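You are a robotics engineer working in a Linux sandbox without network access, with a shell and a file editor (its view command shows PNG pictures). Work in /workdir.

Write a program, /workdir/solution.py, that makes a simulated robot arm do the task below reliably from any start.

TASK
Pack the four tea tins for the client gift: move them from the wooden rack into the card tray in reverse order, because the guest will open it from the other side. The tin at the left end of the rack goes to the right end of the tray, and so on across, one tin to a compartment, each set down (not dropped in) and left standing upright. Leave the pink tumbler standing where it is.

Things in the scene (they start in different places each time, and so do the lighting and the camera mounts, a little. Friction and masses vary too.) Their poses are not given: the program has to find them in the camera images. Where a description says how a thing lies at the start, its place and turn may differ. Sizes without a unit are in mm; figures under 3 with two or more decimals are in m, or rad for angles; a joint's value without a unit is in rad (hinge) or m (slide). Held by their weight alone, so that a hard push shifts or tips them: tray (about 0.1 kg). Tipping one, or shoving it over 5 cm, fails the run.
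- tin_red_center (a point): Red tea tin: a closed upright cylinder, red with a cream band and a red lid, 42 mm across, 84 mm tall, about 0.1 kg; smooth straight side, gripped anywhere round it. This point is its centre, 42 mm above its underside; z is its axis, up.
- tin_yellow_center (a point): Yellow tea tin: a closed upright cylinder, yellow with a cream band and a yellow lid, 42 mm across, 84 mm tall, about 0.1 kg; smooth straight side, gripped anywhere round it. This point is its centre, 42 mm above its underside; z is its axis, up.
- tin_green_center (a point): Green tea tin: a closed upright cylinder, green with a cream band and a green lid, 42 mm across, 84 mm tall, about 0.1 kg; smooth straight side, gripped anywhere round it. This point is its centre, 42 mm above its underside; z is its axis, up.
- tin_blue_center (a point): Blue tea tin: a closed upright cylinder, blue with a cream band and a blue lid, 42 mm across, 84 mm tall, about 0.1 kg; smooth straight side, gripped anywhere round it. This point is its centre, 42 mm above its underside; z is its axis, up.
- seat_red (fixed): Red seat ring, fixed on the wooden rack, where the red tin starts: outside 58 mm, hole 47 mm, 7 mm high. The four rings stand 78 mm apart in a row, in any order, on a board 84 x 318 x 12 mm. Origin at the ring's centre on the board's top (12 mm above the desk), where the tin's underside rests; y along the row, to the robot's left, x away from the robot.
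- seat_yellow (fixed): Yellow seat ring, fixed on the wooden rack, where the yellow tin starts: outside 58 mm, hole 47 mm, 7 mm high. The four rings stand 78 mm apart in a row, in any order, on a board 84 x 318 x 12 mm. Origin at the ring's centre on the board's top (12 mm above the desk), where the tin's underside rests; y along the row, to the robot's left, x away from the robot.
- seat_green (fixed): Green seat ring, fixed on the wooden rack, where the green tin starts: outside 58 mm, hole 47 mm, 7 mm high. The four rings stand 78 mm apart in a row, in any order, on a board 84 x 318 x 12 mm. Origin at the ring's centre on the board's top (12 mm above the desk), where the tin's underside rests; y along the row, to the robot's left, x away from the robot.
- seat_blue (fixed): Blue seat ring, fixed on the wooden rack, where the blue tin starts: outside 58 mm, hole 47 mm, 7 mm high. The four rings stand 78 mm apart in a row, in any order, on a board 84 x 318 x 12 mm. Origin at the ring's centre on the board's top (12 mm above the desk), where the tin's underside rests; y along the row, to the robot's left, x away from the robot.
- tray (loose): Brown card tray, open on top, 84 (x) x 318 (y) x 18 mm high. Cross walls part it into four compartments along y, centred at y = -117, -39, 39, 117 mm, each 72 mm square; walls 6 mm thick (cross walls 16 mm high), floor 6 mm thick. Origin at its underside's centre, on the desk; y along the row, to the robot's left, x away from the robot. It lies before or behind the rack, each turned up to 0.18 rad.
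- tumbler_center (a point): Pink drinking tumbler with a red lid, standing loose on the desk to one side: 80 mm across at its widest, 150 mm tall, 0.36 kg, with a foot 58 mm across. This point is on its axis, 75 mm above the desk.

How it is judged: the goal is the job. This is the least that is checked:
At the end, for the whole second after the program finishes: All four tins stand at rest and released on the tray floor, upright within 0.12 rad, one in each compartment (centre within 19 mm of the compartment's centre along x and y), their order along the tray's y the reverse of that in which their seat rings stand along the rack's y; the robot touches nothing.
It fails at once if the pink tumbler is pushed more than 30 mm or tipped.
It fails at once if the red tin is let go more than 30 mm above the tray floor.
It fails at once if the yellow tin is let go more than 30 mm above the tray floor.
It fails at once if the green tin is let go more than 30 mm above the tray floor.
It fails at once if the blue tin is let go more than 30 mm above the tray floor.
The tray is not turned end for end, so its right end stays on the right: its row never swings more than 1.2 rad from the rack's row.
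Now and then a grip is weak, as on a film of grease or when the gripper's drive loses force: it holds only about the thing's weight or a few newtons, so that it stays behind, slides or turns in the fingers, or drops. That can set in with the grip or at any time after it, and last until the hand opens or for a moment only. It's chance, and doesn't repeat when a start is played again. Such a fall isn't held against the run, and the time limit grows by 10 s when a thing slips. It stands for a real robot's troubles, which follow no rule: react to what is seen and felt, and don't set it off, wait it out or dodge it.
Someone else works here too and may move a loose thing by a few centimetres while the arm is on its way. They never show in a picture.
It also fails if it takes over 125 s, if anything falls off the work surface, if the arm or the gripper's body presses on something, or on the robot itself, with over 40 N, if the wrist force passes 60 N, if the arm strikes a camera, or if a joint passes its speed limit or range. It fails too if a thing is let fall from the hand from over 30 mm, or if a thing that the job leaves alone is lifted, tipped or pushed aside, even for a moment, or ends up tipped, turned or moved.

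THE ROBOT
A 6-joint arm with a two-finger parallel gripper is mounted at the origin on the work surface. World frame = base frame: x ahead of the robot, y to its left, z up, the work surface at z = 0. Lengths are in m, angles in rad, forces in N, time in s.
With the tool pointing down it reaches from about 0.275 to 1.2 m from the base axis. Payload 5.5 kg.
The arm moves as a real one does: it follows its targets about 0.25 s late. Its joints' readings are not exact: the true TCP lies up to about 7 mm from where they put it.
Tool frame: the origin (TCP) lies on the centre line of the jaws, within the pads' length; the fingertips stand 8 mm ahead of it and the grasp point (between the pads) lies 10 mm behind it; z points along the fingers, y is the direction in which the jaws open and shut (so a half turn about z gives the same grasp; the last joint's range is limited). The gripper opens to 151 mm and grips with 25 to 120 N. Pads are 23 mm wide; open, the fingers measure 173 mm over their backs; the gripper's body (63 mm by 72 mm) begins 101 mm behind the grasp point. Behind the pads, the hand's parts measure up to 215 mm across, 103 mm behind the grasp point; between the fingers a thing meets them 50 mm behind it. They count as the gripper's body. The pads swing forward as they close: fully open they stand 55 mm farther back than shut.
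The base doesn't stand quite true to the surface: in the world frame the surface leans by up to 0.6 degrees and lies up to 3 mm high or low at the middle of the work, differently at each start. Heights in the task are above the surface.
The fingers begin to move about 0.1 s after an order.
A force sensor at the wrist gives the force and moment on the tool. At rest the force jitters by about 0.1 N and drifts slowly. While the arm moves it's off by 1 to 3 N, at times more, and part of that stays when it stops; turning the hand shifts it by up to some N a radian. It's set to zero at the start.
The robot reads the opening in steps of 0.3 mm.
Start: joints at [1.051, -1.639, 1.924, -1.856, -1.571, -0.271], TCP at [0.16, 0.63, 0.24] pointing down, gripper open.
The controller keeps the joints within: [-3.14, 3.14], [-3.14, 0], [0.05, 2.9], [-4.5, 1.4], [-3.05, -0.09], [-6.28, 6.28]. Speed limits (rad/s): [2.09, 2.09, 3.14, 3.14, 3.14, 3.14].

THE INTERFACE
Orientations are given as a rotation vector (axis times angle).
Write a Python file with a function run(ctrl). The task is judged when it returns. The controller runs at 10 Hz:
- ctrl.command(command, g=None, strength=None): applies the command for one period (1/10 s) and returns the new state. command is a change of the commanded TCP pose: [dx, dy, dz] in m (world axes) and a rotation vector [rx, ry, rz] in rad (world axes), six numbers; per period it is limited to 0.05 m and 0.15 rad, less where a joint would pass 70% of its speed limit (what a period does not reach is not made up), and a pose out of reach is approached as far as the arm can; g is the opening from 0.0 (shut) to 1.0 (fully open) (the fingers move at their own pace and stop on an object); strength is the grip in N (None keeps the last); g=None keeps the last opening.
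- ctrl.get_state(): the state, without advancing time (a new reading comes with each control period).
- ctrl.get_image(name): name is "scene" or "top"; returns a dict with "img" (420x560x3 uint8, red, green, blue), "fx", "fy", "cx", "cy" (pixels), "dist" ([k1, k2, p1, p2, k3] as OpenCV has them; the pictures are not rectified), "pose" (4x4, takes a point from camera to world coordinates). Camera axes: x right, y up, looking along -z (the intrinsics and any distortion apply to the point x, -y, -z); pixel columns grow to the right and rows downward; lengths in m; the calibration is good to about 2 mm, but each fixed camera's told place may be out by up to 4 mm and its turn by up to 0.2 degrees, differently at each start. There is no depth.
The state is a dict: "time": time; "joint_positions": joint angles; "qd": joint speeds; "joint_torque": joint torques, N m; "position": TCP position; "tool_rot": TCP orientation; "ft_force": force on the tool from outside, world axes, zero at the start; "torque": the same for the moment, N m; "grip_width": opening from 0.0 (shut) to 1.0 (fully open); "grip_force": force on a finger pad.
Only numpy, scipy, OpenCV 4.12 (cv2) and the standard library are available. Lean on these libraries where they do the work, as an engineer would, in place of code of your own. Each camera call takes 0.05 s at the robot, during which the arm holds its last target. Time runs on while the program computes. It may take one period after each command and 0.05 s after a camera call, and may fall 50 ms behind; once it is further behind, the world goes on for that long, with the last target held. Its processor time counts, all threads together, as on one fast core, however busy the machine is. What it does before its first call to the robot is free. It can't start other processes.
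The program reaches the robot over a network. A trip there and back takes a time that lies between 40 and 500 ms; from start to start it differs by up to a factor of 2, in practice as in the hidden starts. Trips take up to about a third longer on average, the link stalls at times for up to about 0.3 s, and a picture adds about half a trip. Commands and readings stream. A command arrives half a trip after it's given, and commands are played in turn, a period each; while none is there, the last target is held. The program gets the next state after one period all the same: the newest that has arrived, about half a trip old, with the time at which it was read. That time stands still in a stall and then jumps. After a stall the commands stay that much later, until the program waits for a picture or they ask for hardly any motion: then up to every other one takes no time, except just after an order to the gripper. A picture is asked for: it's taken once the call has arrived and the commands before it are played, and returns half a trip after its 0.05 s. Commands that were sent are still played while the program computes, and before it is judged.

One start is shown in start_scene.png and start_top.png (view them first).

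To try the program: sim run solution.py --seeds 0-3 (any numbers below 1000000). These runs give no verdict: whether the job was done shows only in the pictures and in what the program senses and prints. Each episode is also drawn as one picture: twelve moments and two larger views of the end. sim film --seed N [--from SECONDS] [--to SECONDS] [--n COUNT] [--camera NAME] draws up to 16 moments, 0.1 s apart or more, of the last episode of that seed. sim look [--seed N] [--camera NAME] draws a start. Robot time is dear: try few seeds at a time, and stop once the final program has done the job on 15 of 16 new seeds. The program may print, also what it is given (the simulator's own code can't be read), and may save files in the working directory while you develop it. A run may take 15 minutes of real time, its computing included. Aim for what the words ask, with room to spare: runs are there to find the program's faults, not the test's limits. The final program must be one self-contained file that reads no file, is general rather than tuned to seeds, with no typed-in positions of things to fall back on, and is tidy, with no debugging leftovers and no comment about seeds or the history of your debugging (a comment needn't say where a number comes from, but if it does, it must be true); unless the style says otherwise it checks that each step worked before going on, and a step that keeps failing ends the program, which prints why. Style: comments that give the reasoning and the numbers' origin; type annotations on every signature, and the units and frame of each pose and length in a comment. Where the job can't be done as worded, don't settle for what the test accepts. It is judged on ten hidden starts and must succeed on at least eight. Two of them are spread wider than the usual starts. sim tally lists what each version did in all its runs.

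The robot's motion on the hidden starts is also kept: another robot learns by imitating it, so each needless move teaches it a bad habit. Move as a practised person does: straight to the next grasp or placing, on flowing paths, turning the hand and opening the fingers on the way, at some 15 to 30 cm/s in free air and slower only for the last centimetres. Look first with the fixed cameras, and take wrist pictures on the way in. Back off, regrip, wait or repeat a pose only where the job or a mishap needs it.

View /workdir/start_scene.png

View /workdir/start_top.png

```bash
cd /workdir; ls -la; sim --help; sim run --help; sim look --help; sim film --help; python3 -c "import cv2,scipy,numpy,sys;print(sys.version,cv2.__version__,scipy.__version__,numpy.__version__)"; nproc
```

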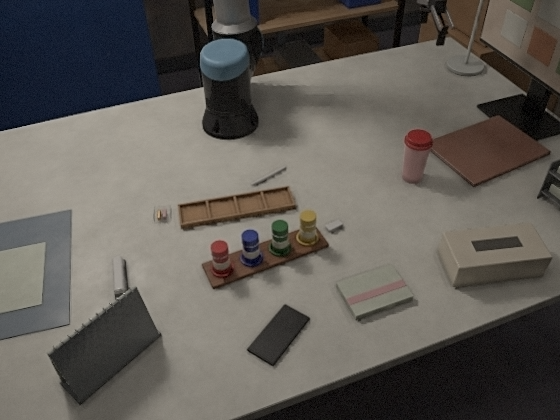

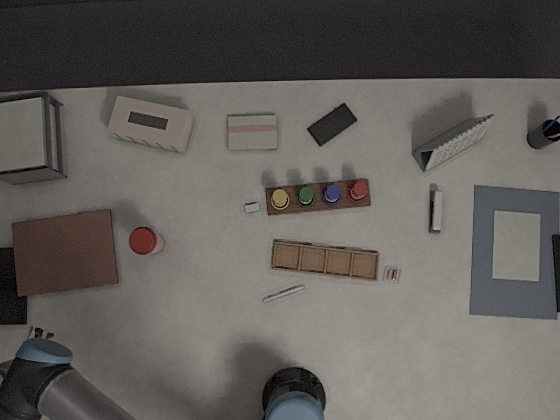

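```text
total 632
drwxr-xr-x  3 agent agent   4096 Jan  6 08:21 .
drwxr-xr-x 23 root  root    4096 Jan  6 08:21 ..
drwxr-xr-x  2 agent agent   4096 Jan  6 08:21 pics
-rw-r--r--  1 agent agent 317492 Jan  1  1970 start_scene.png
-rw-r--r--  1 agent agent 315287 Jan  1  1970 start_top.png
usage: sim [-h] {run,look,film,tally} ...

positional arguments:
  {run,look,film,tally}

options:
  -h, --help            show this help message and exit
usage: sim run [-h] [--seeds SEEDS] [--film] program

positional arguments:
  program

options:
  -h, --help     show this help message and exit
  --seeds SEEDS
  --film
usage: sim look [-h] [--seed SEED] [--camera CAMERA]

options:
  -h, --help       show this help message and exit
  --seed SEED
  --camera CAMERA
usage: sim film [-h] [--seed SEED] [--from START] [--to STOP] [--n N]
                [--camera CAMERA]

options:
  -h, --help       show this help message and exit
  --seed SEED
  --from START
  --to STOP
  --n N
  --camera CAMERA
3.13.15 (main, Aug  5 2026, 12:25:43) [GCC 15.3.0] 4.12.0 1.16.1 2.3.5
4
```

```bash
cd /workdir; mkdir -p data; cat > cap.py <<'E'
import numpy as np, pickle, time, os
def run(ctrl):
    s=ctrl.get_state(); print(s)
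    out=[]
    for k in range(2):
        for n in ("top","scene"):
            im=ctrl.get_image(n); out.append((n,im)); print(ctrl.get_state()["time"])
    for n,im in out[:2]: print(n,{k:v for k,v in im.items() if k!='img'})
    i=len(os.listdir('/workdir/data'))
    pickle.dump((s,out),open(f'/workdir/data/c{time.time_ns()}.pkl','wb'))
E
sim run cap.py --seeds 0-1; ls data pics
```

```text
seed 0: ran (1.97 s)
  peaks (forces smoothed over 0.04 s; joint_speed as a share of its limit): {'wrist_N': 0.04, 'joint_speed': 0.0}
  printed:
    {'time': 0.0, 'joint_positions': array([ 1.05098639, -1.63870739,  1.92422579, -1.85629492, -1.57080004,
           -0.27103513]), 'qd': array([ 0.00079289, -0.00015428, -0.0005584 , -0.0008983 , -0.00034485,
           -0.00056194]), 'joint_torque': array([ 5.31574114e-02, -4.10391998e+01, -4.69835554e+01, -4.51677616e+00,
           -1.51436548e-02,  9.85125257e-03]), 'position': array([0.16006621, 0.62998314, 0.23999766]), 'tool_rot': array([ 2.47987698e+00,  1.92866423e+00, -2.65648877e-05]), 'ft_force': array([0., 0., 0.]), 'torque': array([-3.72108151e-05, -5.23568056e-04,  3.16711762e-04]), 'grip_force': 0.0, 'grip_width': 0.9990716180371354}
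    0.125
    0.2667
    0.4667
    0.6167
    top {'fx': 479.42241648982116, 'fy': 479.42241648982116, 'cx': 280.4346817077952, 'cy': 216.52484812953335, 'dist': array([-0.08978881,  0.        ,  0.        ,  0.        ,  0.        ]), 'pose': array([[-0.00591952,  0.99416451, -0.10771207,  0.38017262],
           [-0.99997425, -0.00632201, -0.00339558, -0.00583285],
           [-0.00405672,  0.1076892 ,  0.99417633,  1.44949102],
           [ 0.        ,  0.        ,  0.        ,  1.        ]])}
    scene {'fx': 534.748853083541, 'fy': 534.748853083541, 'cx': 286.90395179744735, 'cy': 209.12369930429284, 'dist': array([-0.05918572,  0.        ,  0.        ,  0.        ,  0.        ]), 'pose': array([[ 0.3427245 , -0.64769055,  0.68046813,  1.47372503],
           [ 0.93939554,  0.22956081, -0.2546328 , -0.34313027],
           [ 0.00871445,  0.72649762,  0.68711372,  1.0359702 ],
           [ 0.        ,  0.        ,  0.        ,  1.        ]])}
seed 1: ran (2.19 s)
  peaks (forces smoothed over 0.04 s; joint_speed as a share of its limit): {'wrist_N': 0.03, 'joint_speed': 0.0}
  printed:
    {'time': 0.0, 'joint_positions': array([ 1.05100285, -1.63869225,  1.92420285, -1.85631123, -1.5707953 ,
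           -0.27099194]), 'qd': array([-0.00018084,  0.00017622, -0.00050242, -0.00049552,  0.00216105,
            0.00126488]), 'joint_torque': array([-4.25947080e-01, -4.02988506e+01, -4.71197503e+01, -4.54238481e+00,
           -7.75060117e-04,  2.28973594e-02]), 'position': array([0.16006415, 0.63000402, 0.24000546]), 'tool_rot': array([-2.47990937e+00, -1.92863622e+00, -5.63022283e-06]), 'ft_force': array([0., 0., 0.]), 'torque': array([0.00606845, 0.0040454 , 0.00228666]), 'grip_force': 0.0, 'grip_width': 0.9990716180371354}
    0.1667
    0.35
    0.6167
    0.8333
    top {'fx': 479.42241648982116, 'fy': 479.42241648982116, 'cx': 280.4346817077952, 'cy': 216.52484812953335, 'dist': array([-0.08978881,  0.        ,  0.        ,  0.        ,  0.        ]), 'pose': array([[-2.01574820e-02,  9.94050300e-01, -1.07040541e-01,
             3.77067216e-01],
           [-9.99795239e-01, -2.02318266e-02,  3.91451600e-04,
             1.28586402e-02],
           [-1.77650309e-03,  1.07026514e-01,  9.94254580e-01,
             1.47063052e+00],
           [ 0.00000000e+00,  0.00000000e+00,  0.00000000e+00,
             1.00000000e+00]])}
    scene {'fx': 534.748853083541, 'fy': 534.748853083541, 'cx': 286.90395179744735, 'cy': 209.12369930429284, 'dist': array([-0.05918572,  0.        ,  0.        ,  0.        ,  0.        ]), 'pose': array([[ 0.36552533, -0.62136972,  0.69303023,  1.48370554],
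           [ 0.93079496,  0.24124253, -0.27463208, -0.35881174],
           [ 0.00345969,  0.74545403,  0.66654806,  0.99109634],
           [ 0.        ,  0.        ,  0.        ,  1.        ]])}
2 run
data:
c1799223739448835210.pkl
c1799223739588516020.pkl

pics:
```

```bash
cd /workdir; cat > cap.py <<'E'
import numpy as np, pickle, time, os
def run(ctrl):
    s=ctrl.get_state()
    out=[]
    for k in range(2):
        for n in ("top","scene"):
            im=ctrl.get_image(n); out.append((n,im))
    print(ctrl.get_state()["time"])
    pickle.dump((s,out),open(f'/workdir/data/c{time.time_ns()}.pkl','wb'))
E
sim run cap.py --seeds 2-15 | grep -v peaks; ls data pics . ; cat > load.py <<'E'
import pickle,glob
def load(): return [pickle.load(open(f,'rb')) for f in sorted(glob.glob('/workdir/data/c*.pkl'))]
E
python3 - <<'E'
from load import *
import cv2,numpy as np
D=load()
for j,n in enumerate(('top','scene')):
  for h in range(2):
    ims=[d[1][j][1]['img'] for d in D[h*8:h*8+8]]
    ims+= [ims[0]*0]
    g=np.vstack([np.hstack(ims[r*3:r*3+3]) for r in range(3)])
    cv2.imwrite(f'/tmp/{n}{h}.png',g[...,::-1])
E
```

View /tmp/top0.png

View /tmp/top1.png

View /tmp/scene0.png

View /tmp/scene1.png

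```text
seed 2: ran (2.07 s)
  printed:
    0.7333
seed 3: ran (2.06 s)
  printed:
    0.7083
seed 4: ran (2.16 s)
  printed:
    0.7833
seed 5: ran (2.18 s)
  printed:
    0.8167
seed 6: ran (2.08 s)
  printed:
    0.7417
seed 7: ran (2.18 s)
  printed:
    0.8333
seed 8: ran (2.27 s)
  printed:
    0.9083
seed 9: ran (2.21 s)
  printed:
    0.8583
seed 10: ran (2.03 s)
  printed:
    0.6917
seed 11: ran (2.44 s)
  printed:
    1.0333
seed 12: ran (2.49 s)
  printed:
    1.125
seed 13: ran (2.14 s)
  printed:
    0.8
seed 14: ran (2.31 s)
  printed:
    0.9333
seed 15: ran (2.15 s)
  printed:
    0.8
14 run
.:
cap.py
data
pics
start_scene.png
start_top.png

data:
c1799223739448835210.pkl
c1799223739588516020.pkl
c1799223762000850441.pkl
c1799223762018725323.pkl
c1799223762472421668.pkl
c1799223762713248570.pkl
c1799223766969337384.pkl
c1799223767128752758.pkl
c1799223767705176391.pkl
c1799223767811925107.pkl
c1799223772017587415.pkl
c1799223772591489116.pkl
c1799223773071610869.pkl
c1799223773149593895.pkl
c1799223776574525785.pkl
c1799223776644303474.pkl

pics:
```

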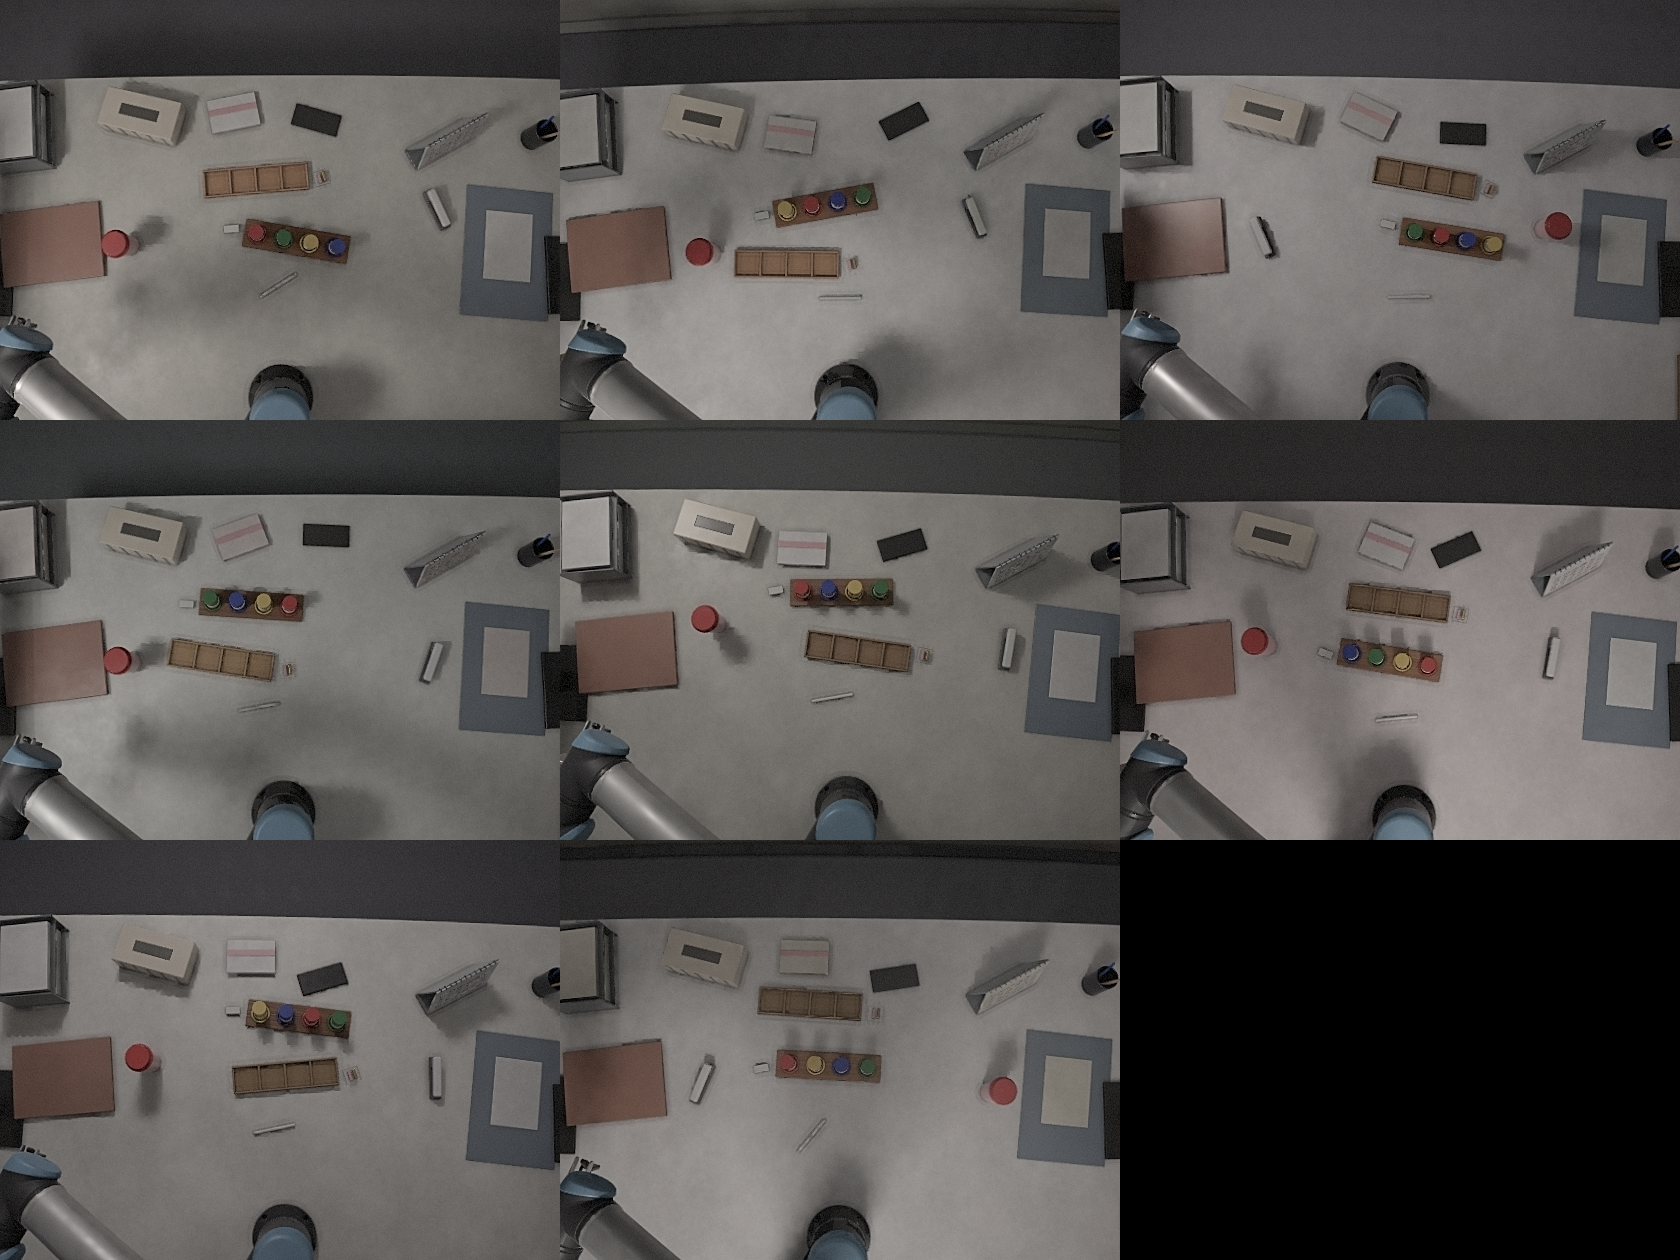

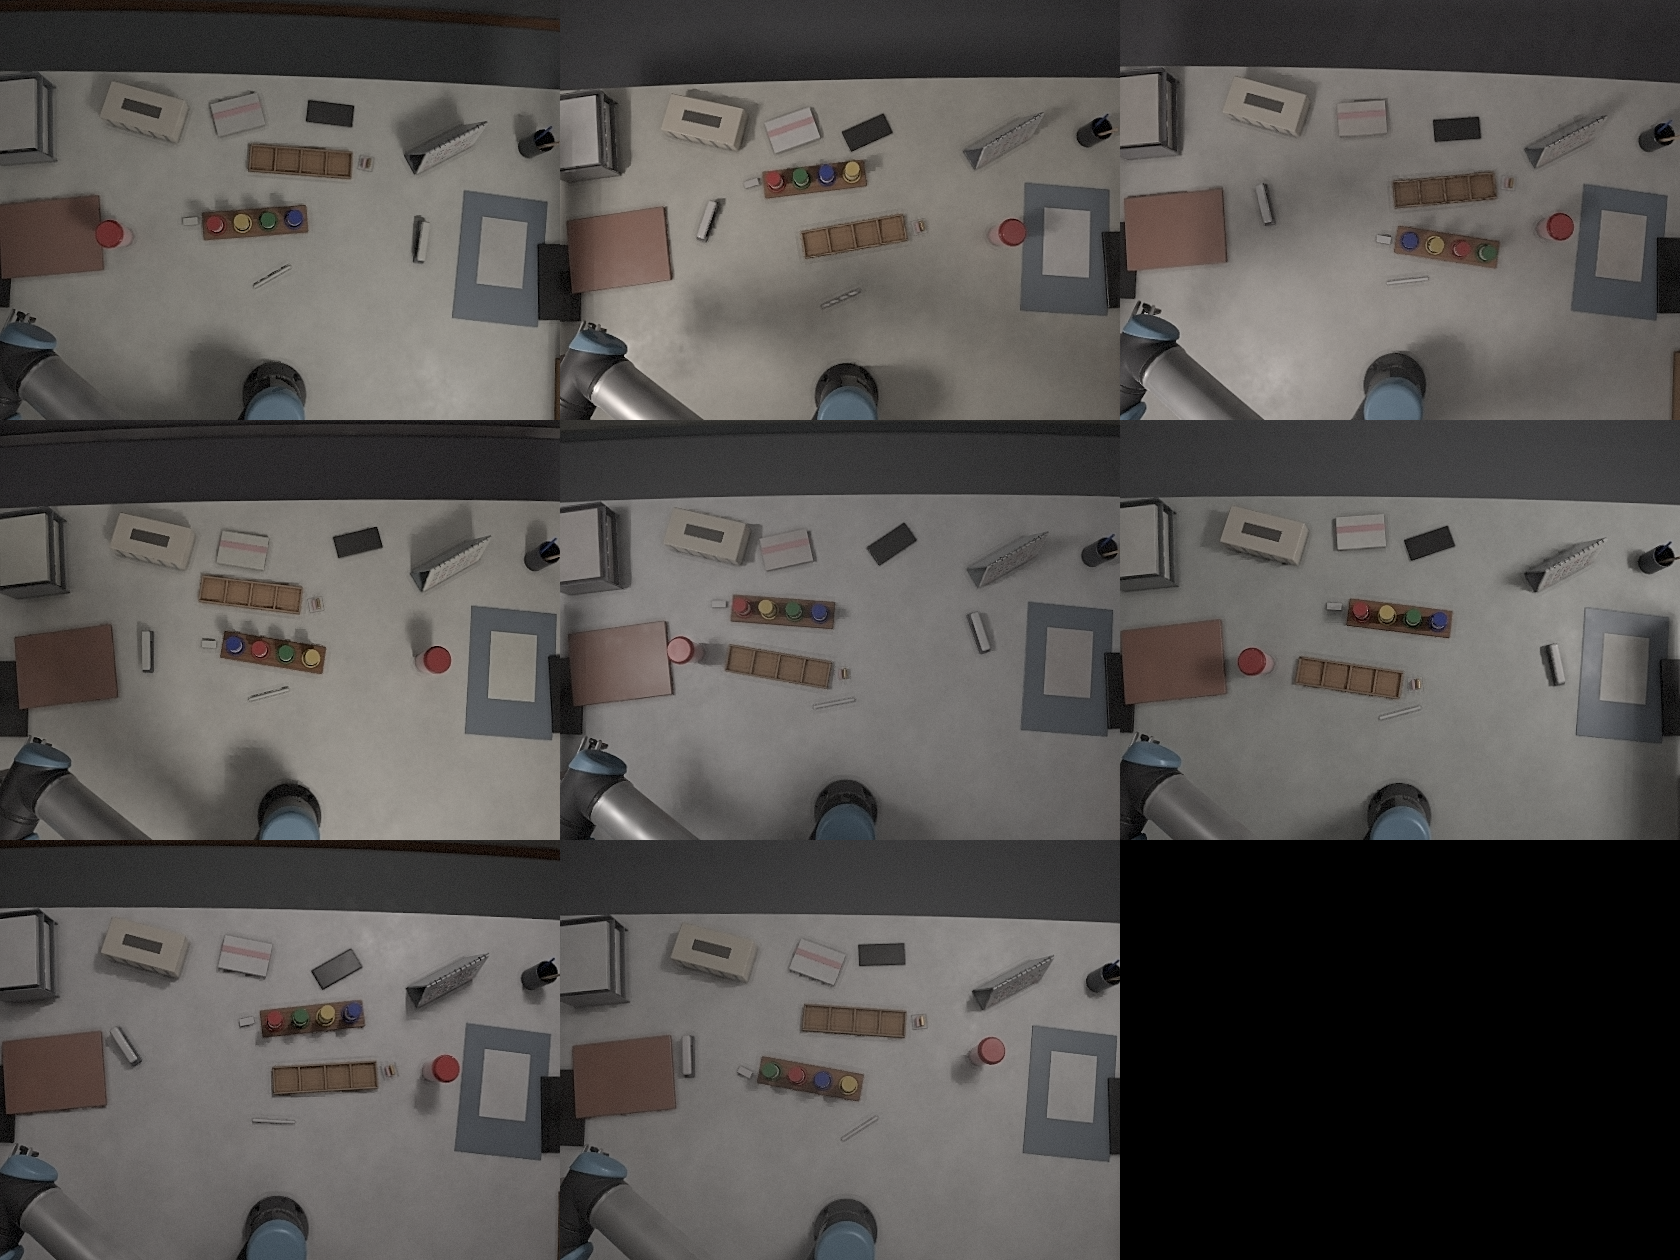

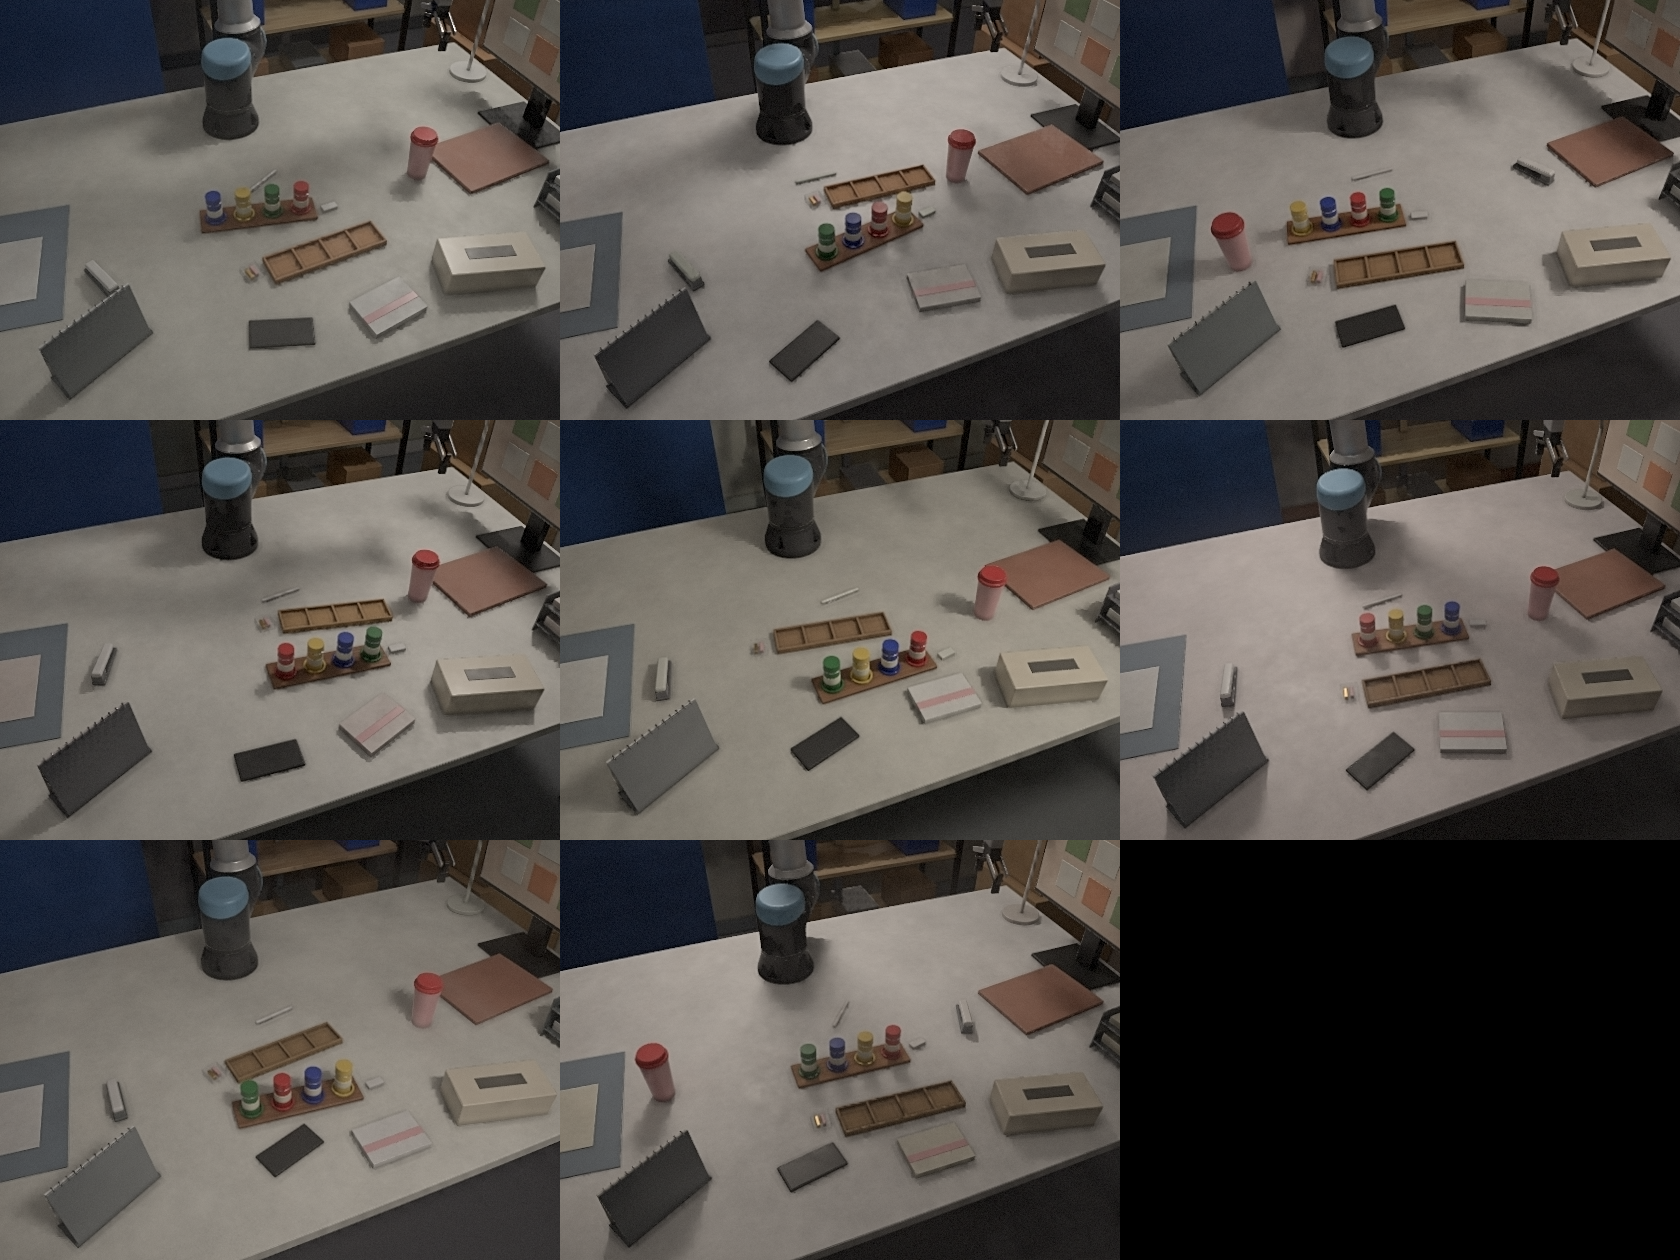

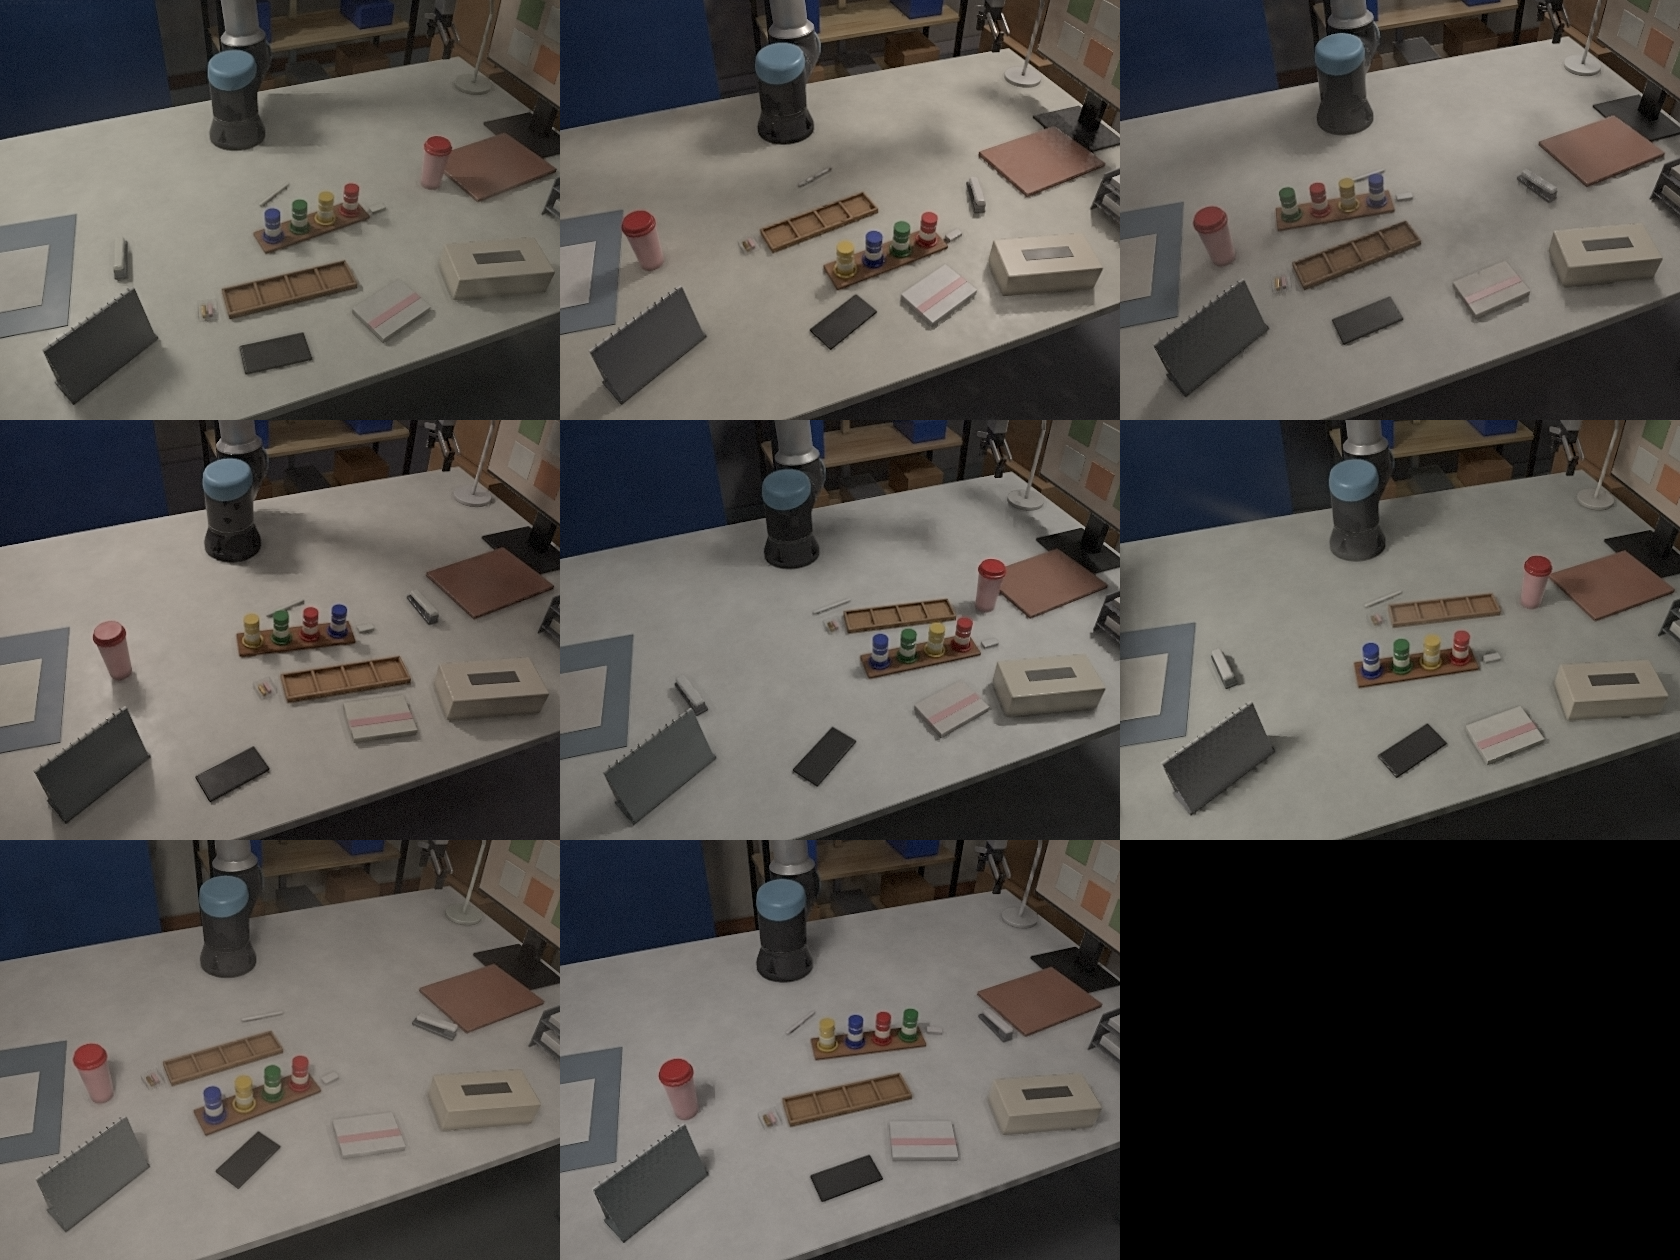

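```bash
cd /workdir; python3 - <<'E'
from load import *
import cv2,numpy as np
D=load()
rows=[]
for i in (0,1,12):
    t=D[i][1][0][1]['img'][140:290,160:370]; s=D[i][1][1][1]['img'][150:300,190:400]
    rows.append(np.hstack([cv2.resize(x,None,fx=4,fy=4,interpolation=cv2.INTER_CUBIC) for x in (t,s)]))
cv2.imwrite('/tmp/z.png',np.vstack(rows)[...,::-1])
a=D[0][1][0][1]['img'].astype(float);b=D[0][1][2][1]['img'].astype(float)
print((a-b).std(axis=(0,1)), (a-b).mean())
E
```

View /tmp/z.png

```text
[3.59872333 3.60386661 3.59846151] -0.005439342403628118
```

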